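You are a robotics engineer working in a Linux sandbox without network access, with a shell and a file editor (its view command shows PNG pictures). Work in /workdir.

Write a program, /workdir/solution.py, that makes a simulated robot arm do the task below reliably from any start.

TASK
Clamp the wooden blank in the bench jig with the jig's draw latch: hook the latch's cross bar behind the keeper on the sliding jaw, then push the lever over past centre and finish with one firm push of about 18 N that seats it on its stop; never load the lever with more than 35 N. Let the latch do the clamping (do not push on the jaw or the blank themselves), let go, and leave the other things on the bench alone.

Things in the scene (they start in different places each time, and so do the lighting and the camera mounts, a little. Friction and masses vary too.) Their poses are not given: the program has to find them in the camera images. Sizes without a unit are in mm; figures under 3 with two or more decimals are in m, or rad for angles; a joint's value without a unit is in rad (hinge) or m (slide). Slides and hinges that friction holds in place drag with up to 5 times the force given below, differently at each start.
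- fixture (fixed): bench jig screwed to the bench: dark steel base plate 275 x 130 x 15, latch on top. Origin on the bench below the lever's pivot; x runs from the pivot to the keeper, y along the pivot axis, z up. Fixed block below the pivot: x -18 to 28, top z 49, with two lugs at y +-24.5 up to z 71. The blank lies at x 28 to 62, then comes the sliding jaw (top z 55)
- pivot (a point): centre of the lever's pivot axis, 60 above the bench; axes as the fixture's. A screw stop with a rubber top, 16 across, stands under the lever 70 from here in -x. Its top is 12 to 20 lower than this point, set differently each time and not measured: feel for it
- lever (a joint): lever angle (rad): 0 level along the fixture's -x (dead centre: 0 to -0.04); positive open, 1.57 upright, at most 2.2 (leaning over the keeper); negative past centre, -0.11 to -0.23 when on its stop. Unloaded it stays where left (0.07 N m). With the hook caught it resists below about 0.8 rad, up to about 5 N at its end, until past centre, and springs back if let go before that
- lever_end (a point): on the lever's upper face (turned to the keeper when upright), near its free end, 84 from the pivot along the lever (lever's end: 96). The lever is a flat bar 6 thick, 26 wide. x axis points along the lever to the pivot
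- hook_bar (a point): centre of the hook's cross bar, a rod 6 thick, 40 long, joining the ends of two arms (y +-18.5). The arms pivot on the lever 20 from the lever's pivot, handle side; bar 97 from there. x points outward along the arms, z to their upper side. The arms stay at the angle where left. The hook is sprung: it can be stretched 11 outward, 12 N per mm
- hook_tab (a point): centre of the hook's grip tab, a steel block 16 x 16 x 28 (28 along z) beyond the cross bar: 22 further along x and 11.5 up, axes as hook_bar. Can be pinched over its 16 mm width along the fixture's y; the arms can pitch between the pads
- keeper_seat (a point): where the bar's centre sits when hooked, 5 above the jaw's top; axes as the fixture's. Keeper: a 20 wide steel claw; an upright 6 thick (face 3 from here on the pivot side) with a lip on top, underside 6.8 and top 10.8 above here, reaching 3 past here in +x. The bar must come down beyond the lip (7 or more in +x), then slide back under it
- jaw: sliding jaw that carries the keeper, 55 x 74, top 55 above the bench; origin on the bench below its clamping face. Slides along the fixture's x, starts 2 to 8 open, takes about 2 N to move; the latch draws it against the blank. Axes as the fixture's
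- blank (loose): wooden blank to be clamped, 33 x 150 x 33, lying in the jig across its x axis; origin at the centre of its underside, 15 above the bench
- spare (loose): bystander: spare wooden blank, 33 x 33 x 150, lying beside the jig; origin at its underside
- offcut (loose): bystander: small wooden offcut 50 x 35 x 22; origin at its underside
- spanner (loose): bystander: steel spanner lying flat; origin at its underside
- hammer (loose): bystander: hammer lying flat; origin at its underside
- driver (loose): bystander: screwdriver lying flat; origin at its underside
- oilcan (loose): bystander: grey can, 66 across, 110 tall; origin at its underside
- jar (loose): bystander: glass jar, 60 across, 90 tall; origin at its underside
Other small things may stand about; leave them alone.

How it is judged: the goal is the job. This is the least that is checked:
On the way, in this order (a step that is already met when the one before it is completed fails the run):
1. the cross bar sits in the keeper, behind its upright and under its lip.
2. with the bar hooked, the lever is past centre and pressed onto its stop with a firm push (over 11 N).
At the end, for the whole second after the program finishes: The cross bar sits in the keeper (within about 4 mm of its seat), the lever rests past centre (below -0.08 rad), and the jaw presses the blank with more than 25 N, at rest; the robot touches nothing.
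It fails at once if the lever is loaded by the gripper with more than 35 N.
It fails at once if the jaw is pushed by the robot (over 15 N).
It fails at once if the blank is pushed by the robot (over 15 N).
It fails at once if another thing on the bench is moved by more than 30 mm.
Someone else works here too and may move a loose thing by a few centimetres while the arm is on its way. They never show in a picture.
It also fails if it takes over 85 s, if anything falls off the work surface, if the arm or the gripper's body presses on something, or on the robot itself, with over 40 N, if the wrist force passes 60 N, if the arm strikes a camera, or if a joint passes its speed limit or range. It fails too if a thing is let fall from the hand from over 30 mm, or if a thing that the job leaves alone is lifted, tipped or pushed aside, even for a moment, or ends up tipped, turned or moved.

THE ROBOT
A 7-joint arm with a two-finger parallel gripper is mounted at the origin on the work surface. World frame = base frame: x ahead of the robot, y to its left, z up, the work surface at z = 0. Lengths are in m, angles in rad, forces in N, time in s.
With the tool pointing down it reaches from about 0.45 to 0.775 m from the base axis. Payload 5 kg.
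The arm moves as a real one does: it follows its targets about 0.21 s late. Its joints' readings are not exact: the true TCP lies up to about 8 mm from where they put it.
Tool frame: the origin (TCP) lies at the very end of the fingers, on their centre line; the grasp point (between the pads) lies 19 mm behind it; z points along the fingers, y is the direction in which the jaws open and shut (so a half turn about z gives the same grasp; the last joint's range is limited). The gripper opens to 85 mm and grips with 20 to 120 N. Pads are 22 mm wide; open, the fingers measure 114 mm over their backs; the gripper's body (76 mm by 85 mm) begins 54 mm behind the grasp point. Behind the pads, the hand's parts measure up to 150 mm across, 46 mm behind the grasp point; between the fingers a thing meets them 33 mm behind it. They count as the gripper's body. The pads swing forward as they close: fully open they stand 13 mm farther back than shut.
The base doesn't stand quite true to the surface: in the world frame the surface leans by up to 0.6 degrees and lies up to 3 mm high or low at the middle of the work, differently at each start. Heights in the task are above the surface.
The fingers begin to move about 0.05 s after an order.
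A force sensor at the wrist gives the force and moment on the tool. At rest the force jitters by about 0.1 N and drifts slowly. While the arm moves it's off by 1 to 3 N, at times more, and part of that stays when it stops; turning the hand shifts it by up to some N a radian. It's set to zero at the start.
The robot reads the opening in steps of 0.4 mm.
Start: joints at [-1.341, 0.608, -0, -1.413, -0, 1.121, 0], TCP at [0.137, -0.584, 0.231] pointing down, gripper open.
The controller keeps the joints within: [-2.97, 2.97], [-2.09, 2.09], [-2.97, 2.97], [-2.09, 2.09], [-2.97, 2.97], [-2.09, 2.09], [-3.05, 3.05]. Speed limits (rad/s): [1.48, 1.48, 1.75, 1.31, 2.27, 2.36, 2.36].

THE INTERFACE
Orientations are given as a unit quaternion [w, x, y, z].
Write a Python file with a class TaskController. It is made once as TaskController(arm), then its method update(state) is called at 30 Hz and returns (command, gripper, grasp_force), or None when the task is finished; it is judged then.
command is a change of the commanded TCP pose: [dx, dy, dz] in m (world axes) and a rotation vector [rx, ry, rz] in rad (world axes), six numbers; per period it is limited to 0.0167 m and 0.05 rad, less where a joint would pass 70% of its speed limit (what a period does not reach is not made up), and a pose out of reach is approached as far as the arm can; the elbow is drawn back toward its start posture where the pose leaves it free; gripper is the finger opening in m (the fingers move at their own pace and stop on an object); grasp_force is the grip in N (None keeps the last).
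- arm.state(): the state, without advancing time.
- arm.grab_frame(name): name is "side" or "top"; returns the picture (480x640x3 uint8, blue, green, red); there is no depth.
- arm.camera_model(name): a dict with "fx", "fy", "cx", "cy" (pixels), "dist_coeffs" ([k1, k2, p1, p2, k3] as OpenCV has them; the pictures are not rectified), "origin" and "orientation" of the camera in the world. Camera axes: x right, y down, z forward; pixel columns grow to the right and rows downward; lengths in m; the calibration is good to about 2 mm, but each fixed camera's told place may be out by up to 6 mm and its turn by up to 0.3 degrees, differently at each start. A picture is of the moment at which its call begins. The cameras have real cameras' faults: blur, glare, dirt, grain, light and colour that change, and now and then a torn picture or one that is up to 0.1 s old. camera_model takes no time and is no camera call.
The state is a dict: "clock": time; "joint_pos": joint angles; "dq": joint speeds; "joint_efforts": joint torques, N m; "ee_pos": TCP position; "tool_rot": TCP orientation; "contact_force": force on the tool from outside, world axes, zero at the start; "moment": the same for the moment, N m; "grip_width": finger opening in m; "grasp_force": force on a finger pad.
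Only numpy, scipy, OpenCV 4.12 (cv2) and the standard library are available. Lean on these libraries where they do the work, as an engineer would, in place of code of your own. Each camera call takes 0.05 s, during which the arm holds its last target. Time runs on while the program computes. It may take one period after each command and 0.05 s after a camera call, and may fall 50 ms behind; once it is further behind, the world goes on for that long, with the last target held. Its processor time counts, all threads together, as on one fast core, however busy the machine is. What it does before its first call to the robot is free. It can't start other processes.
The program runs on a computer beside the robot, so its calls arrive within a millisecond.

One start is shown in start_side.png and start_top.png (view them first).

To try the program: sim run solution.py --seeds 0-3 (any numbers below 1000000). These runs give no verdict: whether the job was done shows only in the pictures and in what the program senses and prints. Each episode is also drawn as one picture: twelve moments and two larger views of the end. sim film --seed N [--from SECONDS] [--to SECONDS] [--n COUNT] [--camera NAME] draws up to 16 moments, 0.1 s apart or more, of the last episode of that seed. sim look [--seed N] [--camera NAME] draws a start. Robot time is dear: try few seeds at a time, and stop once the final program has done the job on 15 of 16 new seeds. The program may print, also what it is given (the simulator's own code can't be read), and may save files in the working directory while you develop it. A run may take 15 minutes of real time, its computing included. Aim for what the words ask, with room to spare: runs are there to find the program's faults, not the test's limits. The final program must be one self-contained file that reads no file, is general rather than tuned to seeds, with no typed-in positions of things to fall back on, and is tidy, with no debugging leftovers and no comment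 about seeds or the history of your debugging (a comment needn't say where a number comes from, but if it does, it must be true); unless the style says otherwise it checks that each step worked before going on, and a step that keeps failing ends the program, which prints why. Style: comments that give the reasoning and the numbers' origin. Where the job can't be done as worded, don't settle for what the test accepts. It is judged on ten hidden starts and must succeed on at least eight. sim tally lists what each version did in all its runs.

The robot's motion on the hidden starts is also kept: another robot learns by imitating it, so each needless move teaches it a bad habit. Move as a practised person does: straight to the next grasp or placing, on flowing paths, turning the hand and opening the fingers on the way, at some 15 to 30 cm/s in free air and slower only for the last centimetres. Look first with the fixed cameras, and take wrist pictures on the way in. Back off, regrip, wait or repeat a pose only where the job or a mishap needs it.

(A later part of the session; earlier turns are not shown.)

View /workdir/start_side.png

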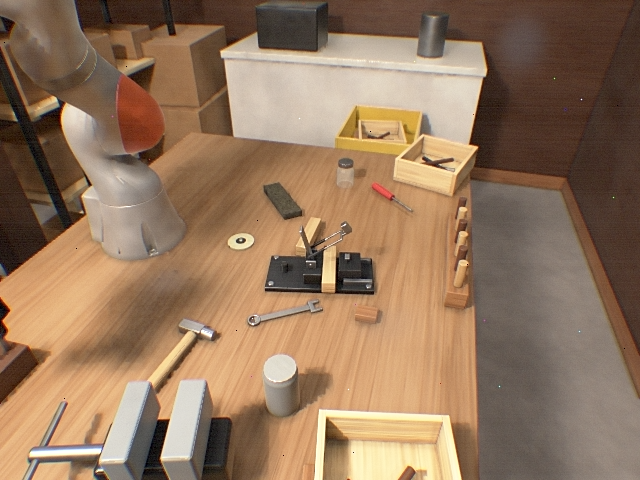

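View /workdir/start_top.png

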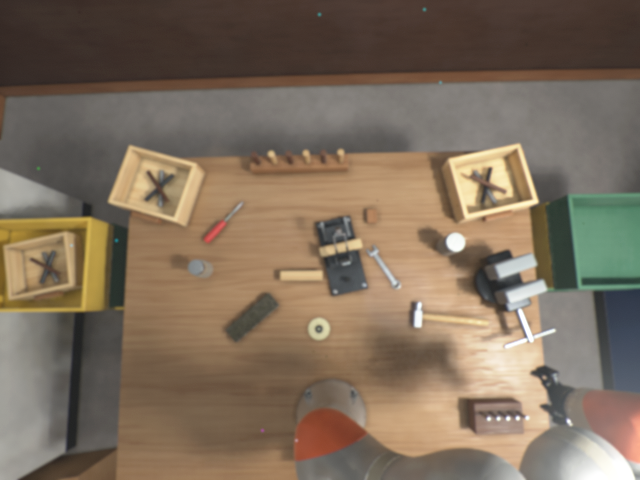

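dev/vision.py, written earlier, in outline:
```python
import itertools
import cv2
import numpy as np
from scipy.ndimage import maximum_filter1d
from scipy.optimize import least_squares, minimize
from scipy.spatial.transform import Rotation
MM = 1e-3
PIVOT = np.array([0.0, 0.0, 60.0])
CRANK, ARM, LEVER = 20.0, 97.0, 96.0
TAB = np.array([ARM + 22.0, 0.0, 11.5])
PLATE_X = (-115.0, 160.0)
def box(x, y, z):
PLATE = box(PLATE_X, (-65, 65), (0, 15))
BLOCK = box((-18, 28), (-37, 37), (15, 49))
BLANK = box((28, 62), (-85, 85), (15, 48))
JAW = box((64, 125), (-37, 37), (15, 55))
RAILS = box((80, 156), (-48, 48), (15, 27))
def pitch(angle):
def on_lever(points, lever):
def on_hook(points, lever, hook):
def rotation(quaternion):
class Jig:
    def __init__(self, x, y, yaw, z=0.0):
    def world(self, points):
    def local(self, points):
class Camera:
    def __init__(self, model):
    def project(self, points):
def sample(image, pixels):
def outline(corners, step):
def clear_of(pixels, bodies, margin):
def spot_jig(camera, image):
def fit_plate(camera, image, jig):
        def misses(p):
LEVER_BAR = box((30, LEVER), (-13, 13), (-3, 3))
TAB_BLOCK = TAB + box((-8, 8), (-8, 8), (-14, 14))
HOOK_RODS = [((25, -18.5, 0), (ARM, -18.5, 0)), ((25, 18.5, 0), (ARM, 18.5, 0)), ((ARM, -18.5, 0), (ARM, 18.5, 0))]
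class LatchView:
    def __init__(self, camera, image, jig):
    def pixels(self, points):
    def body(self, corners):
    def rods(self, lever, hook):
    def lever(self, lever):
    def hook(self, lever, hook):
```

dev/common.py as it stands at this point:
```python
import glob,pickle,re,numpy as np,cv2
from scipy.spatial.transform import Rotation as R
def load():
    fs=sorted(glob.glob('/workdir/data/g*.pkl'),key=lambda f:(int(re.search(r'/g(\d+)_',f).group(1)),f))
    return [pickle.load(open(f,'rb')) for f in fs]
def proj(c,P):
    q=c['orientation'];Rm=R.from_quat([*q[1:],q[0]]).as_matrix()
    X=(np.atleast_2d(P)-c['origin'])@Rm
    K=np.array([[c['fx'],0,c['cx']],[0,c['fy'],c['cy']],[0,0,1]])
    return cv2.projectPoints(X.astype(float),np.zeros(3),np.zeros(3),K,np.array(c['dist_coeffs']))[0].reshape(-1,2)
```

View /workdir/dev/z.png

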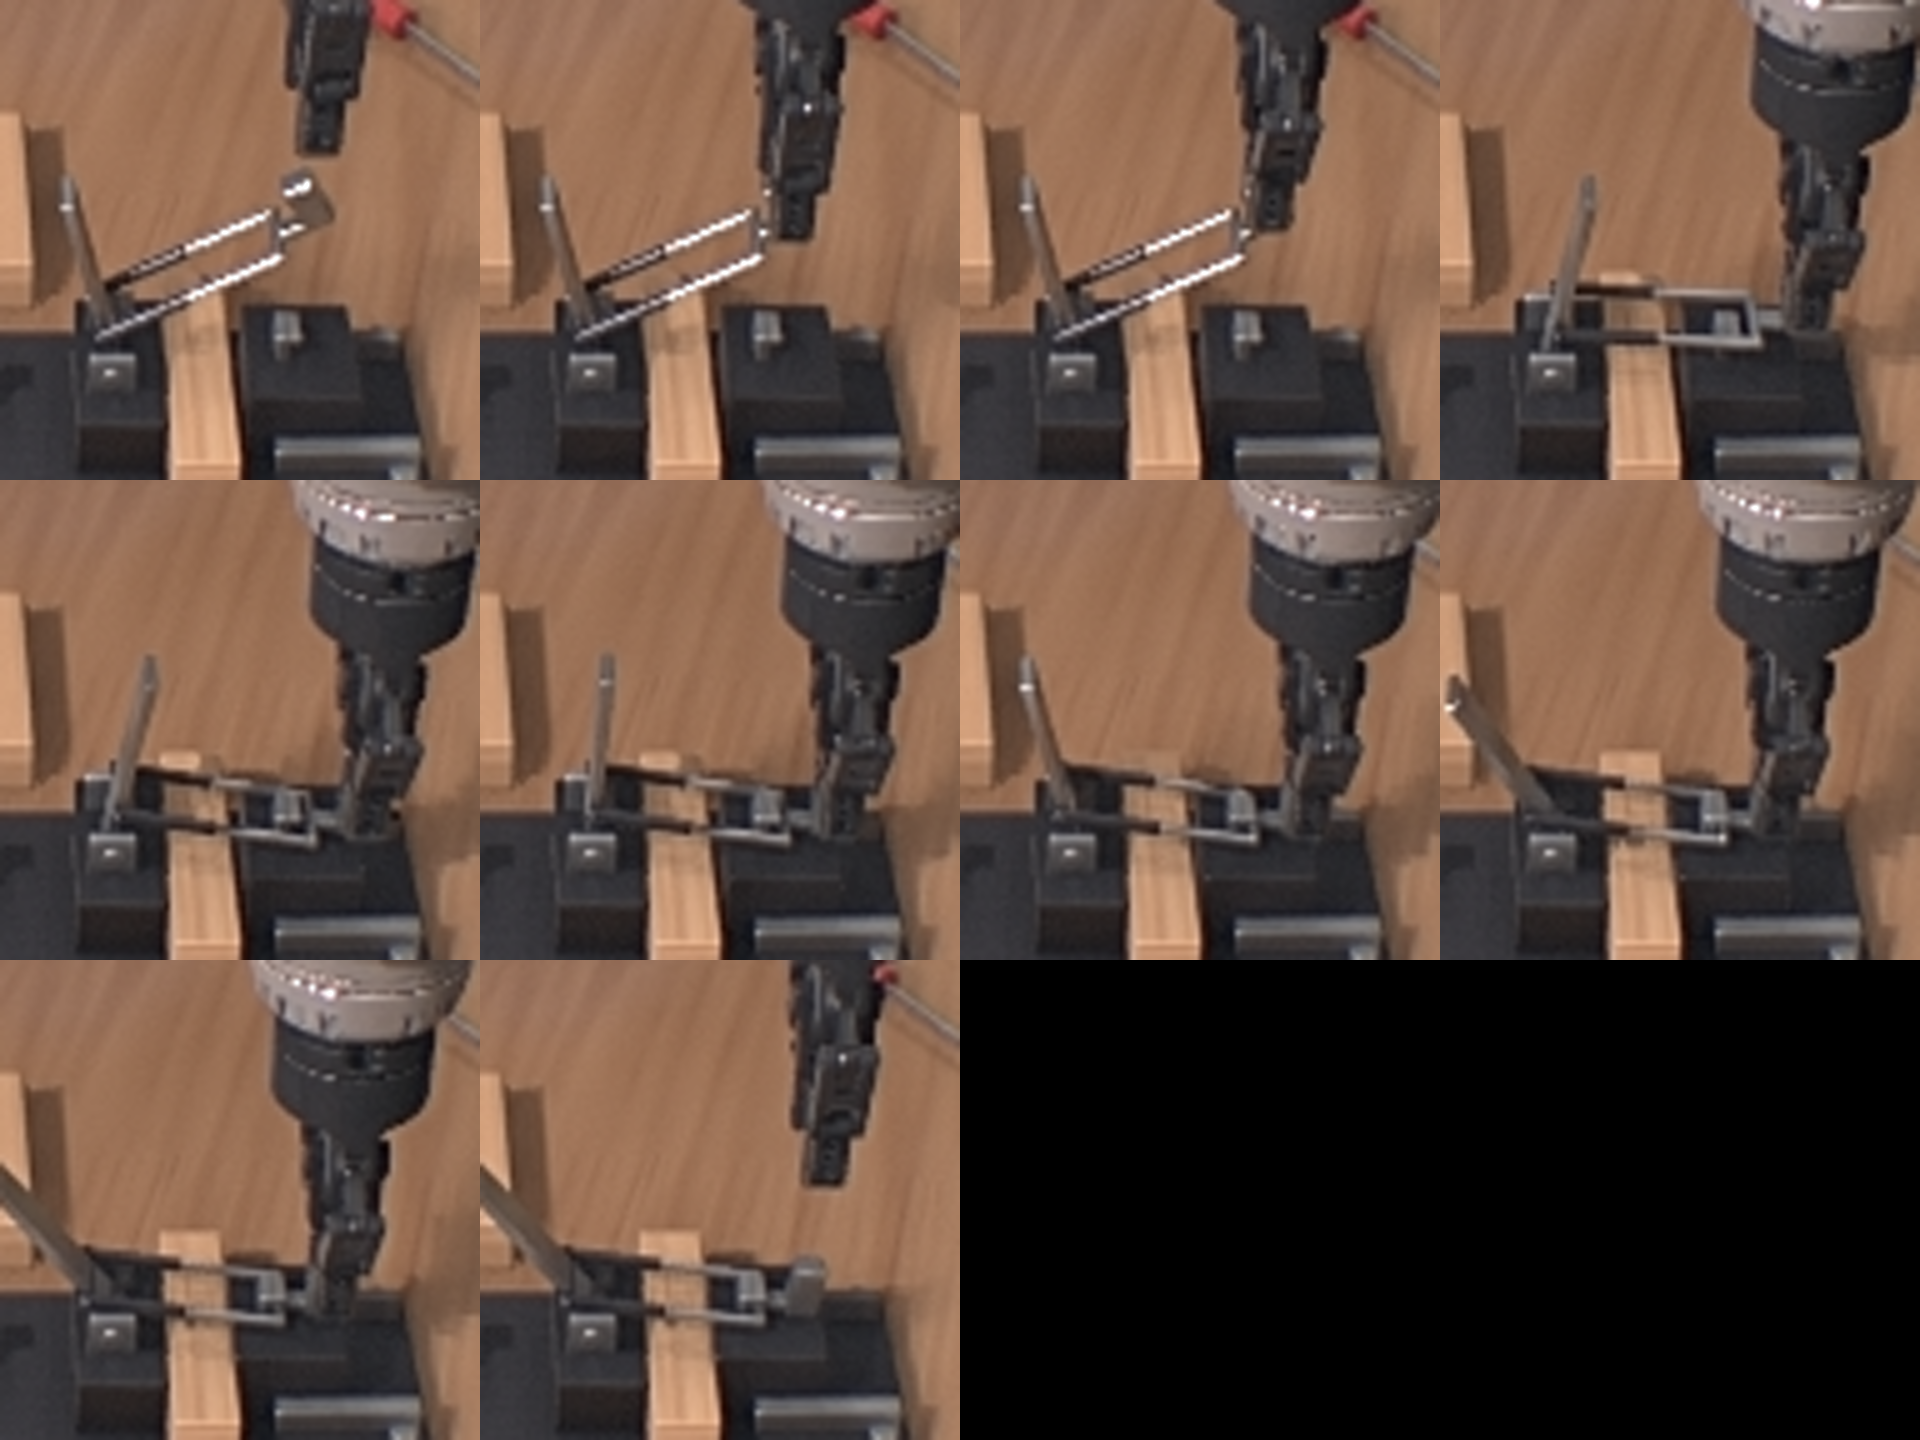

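```bash
cd /workdir/dev; cat > t3.py <<'E'
import pickle,numpy as np
from scipy.optimize import least_squares
from scipy.signal import lfilter
from vision import *
log,pics,info=pickle.load(open('../data/e_772290.pkl','rb'))
L=[l for l in log if l[0]=='down'];t=np.array([l[1]['clock'] for l in L]);u=np.array([l[2][2] for l in L]);y=np.array([l[1]['ee_pos'][2] for l in L])
T=np.arange(t[0],t[-1],.001)
def sim(p):
    U=u[np.searchsorted(t,T,'right')-1]-u[0]
    for tau in p[1:]:
        a=np.exp(-.001/tau);U=lfilter([1-a],[1,-a],U)
    return (np.interp(t-p[0],T,U,left=0)+u[0]-y)[8:]*1e3
for p in([.05,.15],[.03,.13,.04]):
    f=least_squares(sim,p);print(f.x,np.abs(f.fun).max())
E
python3 t3.py
cat >> vision.py <<'E'


SCREWS = np.array([[-103.0, -53, 18], [-103, 53, 18]])
SEAT = np.array([82.0, 0, 60])

def grid(*axes):
    return np.array(list(itertools.product(*axes)), float)

def fit_screws(camera, image, jig):
    steel = image[..., 0] - 0.5 * image[..., 2]
    blobs = cv2.GaussianBlur(steel, (0, 0), 1.0) - cv2.GaussianBlur(steel, (0, 0), 2.5)
    steps = np.arange(-20, 20.1, 0.5) * MM
    shifts = grid(steps, steps, [0])
    score = sample(blobs, camera.project(jig.world(SCREWS) + shifts[:, None])).min(1)
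    return shifts[score.argmax()]

def fit_keeper(camera,image,jig):
    grey=np.log(cv2.GaussianBlur(image[...,0],(0,0),.5)+15)
    gaps=np.arange(-2,12,.25)
    def strip(xs): 
        return np.array([sample(grey,camera.project(jig.world(SEAT+[g,0,0]+grid(xs,np.linspace(-8,8,5),[10.8])))).mean() for g in gaps])
    s=strip([-4.5,-3,-1.5,0,1.5])-strip([-9.5,-8,5,6.5])
    red=np.log(cv2.GaussianBlur(image[...,2],(0,0),.5)+15)
    def at(x,ys,z): return np.array([sample(red,camera.project(jig.world(grid([x+g],ys,z)))).mean() for g in gaps])
    s2=at(118.5,[30,33,36],[55])-at(115.5,[30,33,36],[55])
    s3=at(60.5,[28,32,36],[55])-at(63.5,[28,32,36],[55])
    return gaps[s.argmax()],s.max(),gaps[s2.argmax()],s2.max(),gaps[s3.argmax()],s3.max()
E
cat > t4.py <<'E'
from common import *
from vision import *
out=pickle.load(open('fits.pkl','rb'));T=[];A=[]
for i,(C,I,jt,js) in enumerate(out):
    k=fit_keeper(C['side'],I['side'],js);s=fit_screws(C['top'],I['top'],js)*1e3;A.append(s)
    print(i,s,np.round((jt.origin-js.origin)*1e3,1),np.round(k,2))
    px=lambda P:C['side'].project(js.world(P))
    c=px(np.array([88,0,58.])).astype(int)-[20,14];S=12
    im=I['side'][c[1]:c[1]+29,c[0]:c[0]+40];im=(255*np.clip(im/np.percentile(im,99),0,1)**.6).astype(np.uint8)
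    im=cv2.resize(im,None,fx=S,fy=S,interpolation=cv2.INTER_CUBIC)
    f=lambda P:((px(P)-c+.5)*S-.5).round().astype(np.int32)
    for B in(SEAT+grid((-6,3),(-10,10),[10.8]),grid((62,117),(-37,37),[55])): cv2.polylines(im,[cv2.convexHull(f(B+[k[0],0,0]))],True,(0,255,0),1)
    T.append(im)
print(np.mean(A,0),np.std(A,0))
cv2.imwrite('z.png',np.vstack([np.hstack(T[i:i+4]) for i in range(0,16,4)]))
E
python3 t4.py
```

View /workdir/dev/z.png

```text
[0.07530779 0.1458708 ] 0.18091266238026704
[0.02456643 0.12511824 0.0702678 ] 0.010813118256763898
0 [ 5.  -1.5  0. ] [1.6 4.9 0. ] [9.5  0.5  9.5  0.28 6.5  0.47]
1 [-4.  13.5  0. ] [-4.  12.7  0. ] [2.5  0.23 4.5  0.29 4.75 0.3 ]
2 [-2. -3.  0.] [-4.   2.2  0. ] [10.    0.54  9.    0.22  8.    0.37]
3 [-5.  3.  0.] [-6.3  4.6  0. ] [6.25 0.69 4.25 0.31 6.   0.32]
4 [ 5.5 -4.   0. ] [ 2.8 -2.4  0. ] [4.75 0.63 5.25 0.3  4.75 0.48]
5 [ 1. -2.  0.] [-1.4  4.7  0. ] [7.25 0.5  5.   0.25 5.25 0.52]
6 [  3.5 -12.    0. ] [-4.1 -6.3  0. ] [3.5  0.7  3.5  0.41 4.   0.48]
7 [ 6.5 -9.   0. ] [ 3. -3.  0.] [7.5  0.48 6.   0.35 5.5  0.48]
8 [4.  4.5 0. ] [-0.1 10.   0. ] [9.5  0.52 6.75 0.36 8.75 0.34]
9 [12.5  2.5  0. ] [10.3  5.7  0. ] [ 8.5   0.47  5.25  0.27 -1.75  0.4 ]
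10 [ -0.5 -10.    0. ] [-3.  -3.4  0. ] [6.75 0.38 6.25 0.24 7.75 0.36]
11 [-4.  -1.5  0. ] [-4.3  5.3  0. ] [8.25 0.38 5.5  0.17 5.75 0.42]
12 [6.5 3.5 0. ] [5.1 5.8 0. ] [4.25 0.47 4.   0.31 2.5  0.3 ]
13 [ 9.5 -1.   0. ] [9.  4.9 0. ] [9.5  0.54 8.   0.28 6.25 0.34]
14 [-0.5  1.   0. ] [-1.8  4.9  0. ] [10.75  0.62  9.75  0.32  6.5   0.37]
15 [ 3.5 11.   0. ] [ 2.8 14.5  0. ] [ 2.25  0.34  2.25  0.25 -2.    0.26]
[ 2.59375 -0.3125   0.     ] [4.88370617 6.66116309 0.        ]
```

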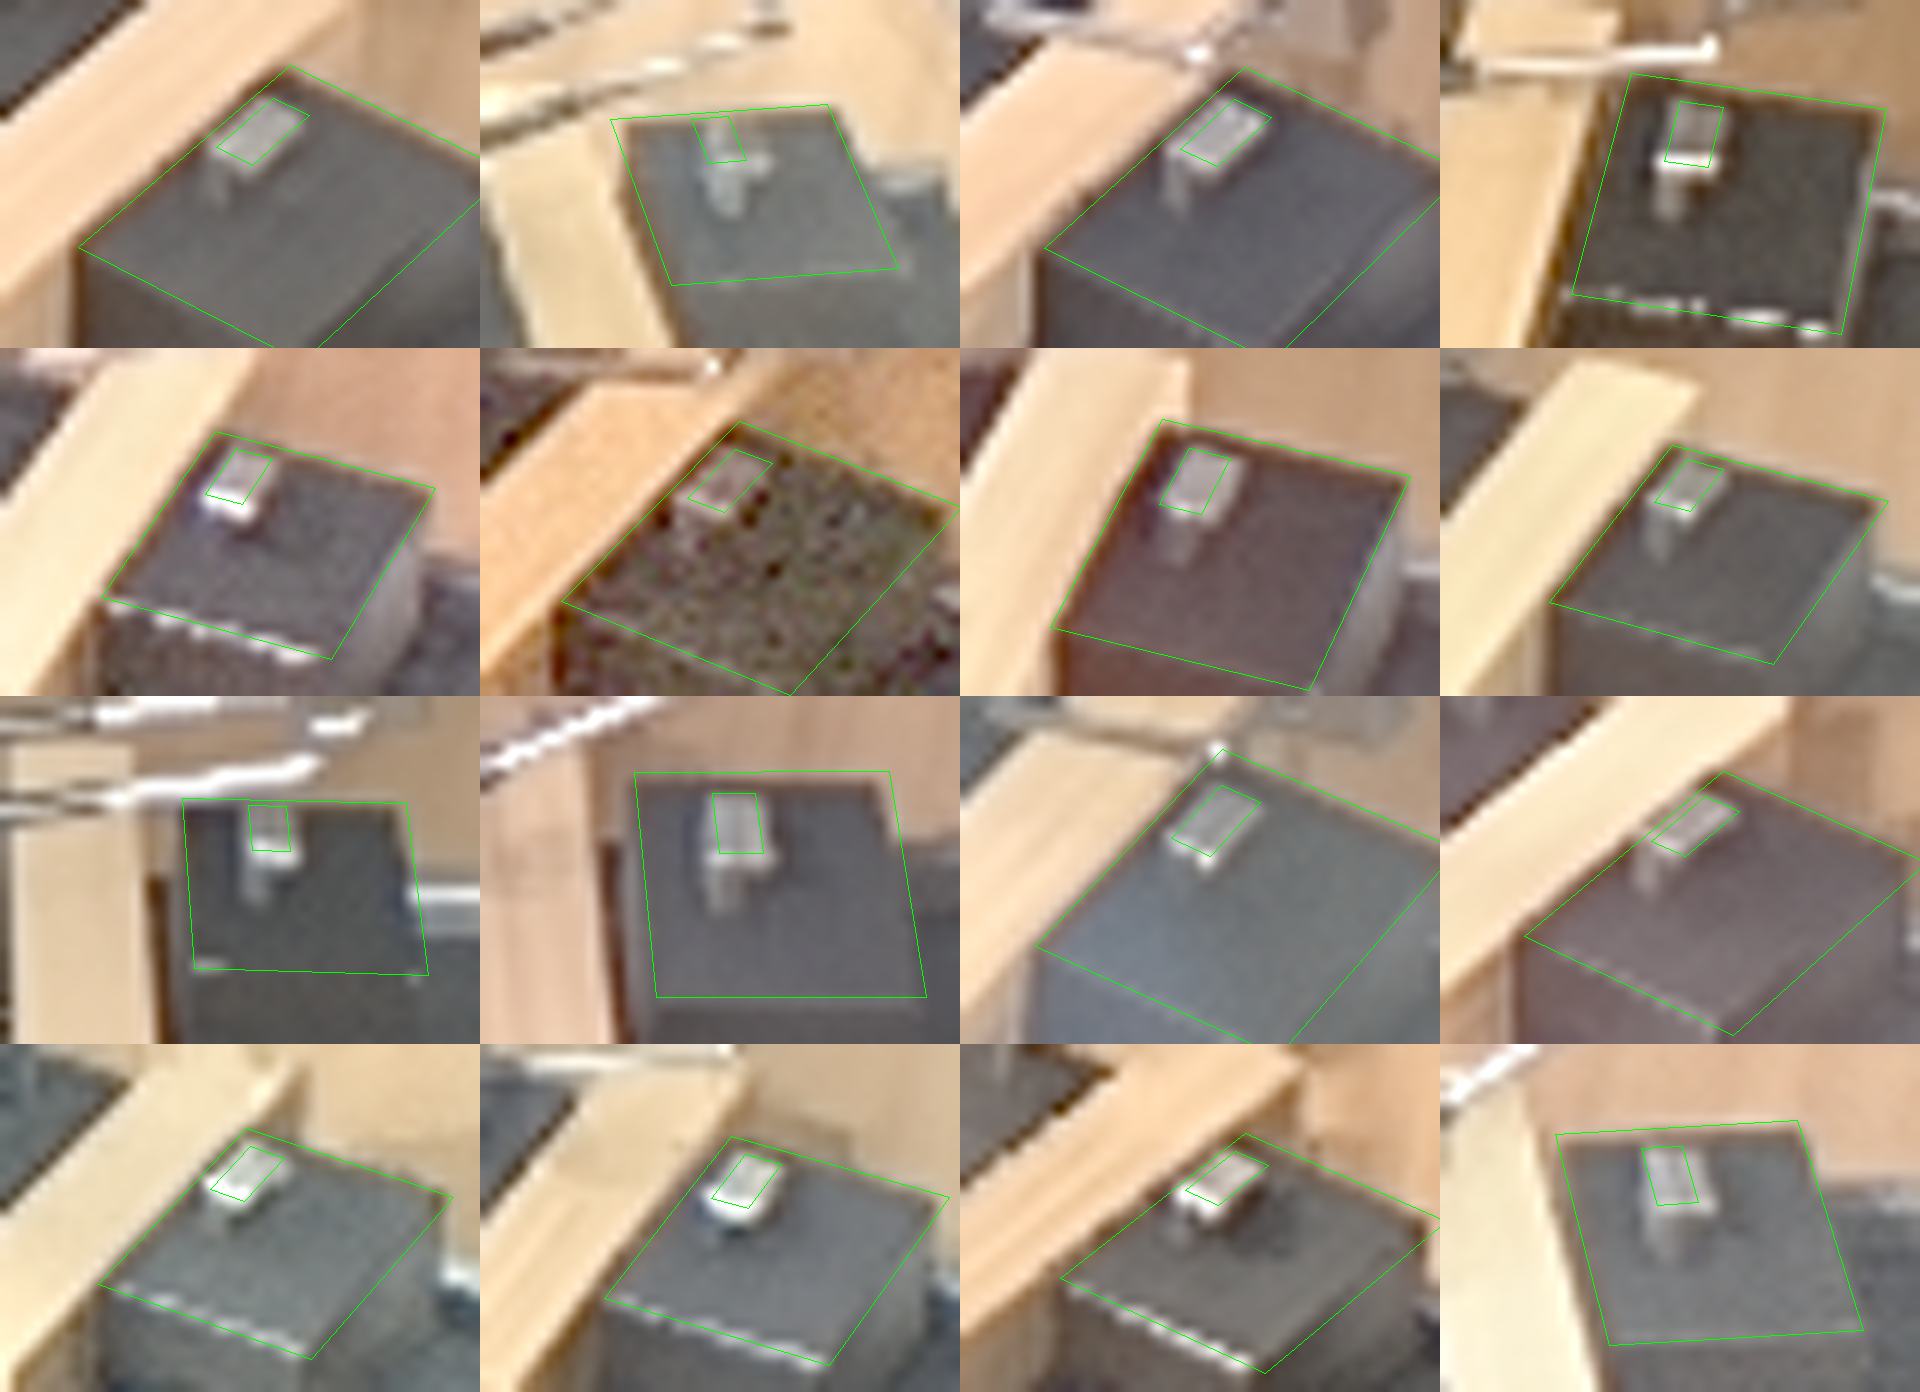

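```bash
cd /workdir/dev; cat > t5.py <<'E'
from common import *
from vision import *
LIP=box((-9,3),(-10,10),(6.8,10.8))
def fit_keeper(camera,image,jig):
    blue=np.log(cv2.GaussianBlur(image[...,0],(0,0),.5)+15)
    def score(x):
        c=camera.project(jig.world(LIP+[x,0,60]));w,n=outline(c,.5);at=w@c
        return np.mean((sample(blue,at-.7*n)-sample(blue,at+.7*n))*np.abs(n[:,0]))
    xs=np.arange(78,98,.25);s=[score(x) for x in xs]
    return xs[np.argmax(s)],max(s)
import vision
out=pickle.load(open('fits.pkl','rb'))
for i,(C,I,jt,js) in enumerate(out):
    k=fit_keeper(C['side'],I['side'],js);o=vision.fit_keeper(C['side'],I['side'],js)
    print(i,np.round([np.degrees(js.yaw),*k,k[0]-o[2]],2))
log,pics,info=pickle.load(open('../data/e_772290.pkl','rb'));C=Camera(info['cam']['side']);js=Jig(*info['js']);j=Jig(*info['j'])
for tag,st,im in pics[2:]:
    im=im.astype(np.float32);v=LatchView(C,im,js)
    a=max(np.arange(.6,2.2,.01),key=v.lever);h=max(np.arange(-.3,.6,.005),key=lambda h:v.rods(a,h))
    b=on_hook([97,0,0],a,h)
    print(tag,np.round([a,h,v.lever(a),v.rods(a,h)],2),b.round(1),(j.local(st['ee_pos'])-b).round(1),fit_keeper(C,im,js))
E
python3 t5.py
```

```text
0 [-25.    92.     0.27  82.5 ]
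1 [22.48 90.25  0.12 85.75]
2 [-20.82  91.75   0.37  82.75]
3 [ 4.58 89.5   0.5  85.25]
4 [-10.79  88.5    0.44  83.25]
5 [-21.89  89.5    0.32  84.5 ]
6 [-6.78 87.75  0.47 84.25]
7 [-13.94  90.5    0.33  84.5 ]
8 [14.43 93.25  0.36 86.5 ]
9 [13.78 92.    0.3  86.75]
10 [-18.27  89.5    0.26  83.25]
11 [-23.76  89.5    0.14  84.  ]
12 [-15.92  87.25   0.3   83.25]
13 [-13.18  92.     0.44  84.  ]
14 [-23.59  92.75   0.38  83.  ]
15 [19.2  87.25  0.26 85.  ]
close [1.35 0.5  0.81 0.68] [ 80.7   0.  126. ] [14.1 -4.6 16. ] (np.float64(92.0), np.float64(0.30125328400945034))
swing [ 1.78 -0.06  0.89  0.76] [101.    0.   73.7] [27.8 -5.5  5.3] (np.float64(91.75), np.float64(0.24758354578342928))
touch [ 1.78 -0.19  0.88  0.71] [99.3  0.  60.8] [30.  -5.6  2.2] (np.float64(91.5), np.float64(0.24057166086917736))
slide [ 1.67 -0.2   0.91  0.66] [97.   0.  60.6] [28.8 -5.5  3. ] (np.float64(91.25), np.float64(0.22833087599924362))
slide [ 1.34 -0.19  0.85  0.57] [90.7  0.  61.2] [29.1 -5.5  3. ] (np.float64(89.0), np.float64(0.2714995598902338))
slide [ 1.08 -0.18  0.74  0.49] [86.   0.  60.3] [28.2 -5.6  3.7] (np.float64(85.25), np.float64(0.2698042924232742))
slide [ 0.97 -0.17  0.78  0.48] [84.3  0.  60.1] [28.1 -5.5  3.9] (np.float64(84.0), np.float64(0.2465421548945289))
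release [ 0.96 -0.17  0.79  0.47] [84.1  0.  60. ] [25.2 -5.3 92.4] (np.float64(84.0), np.float64(0.2655519686290135))
```

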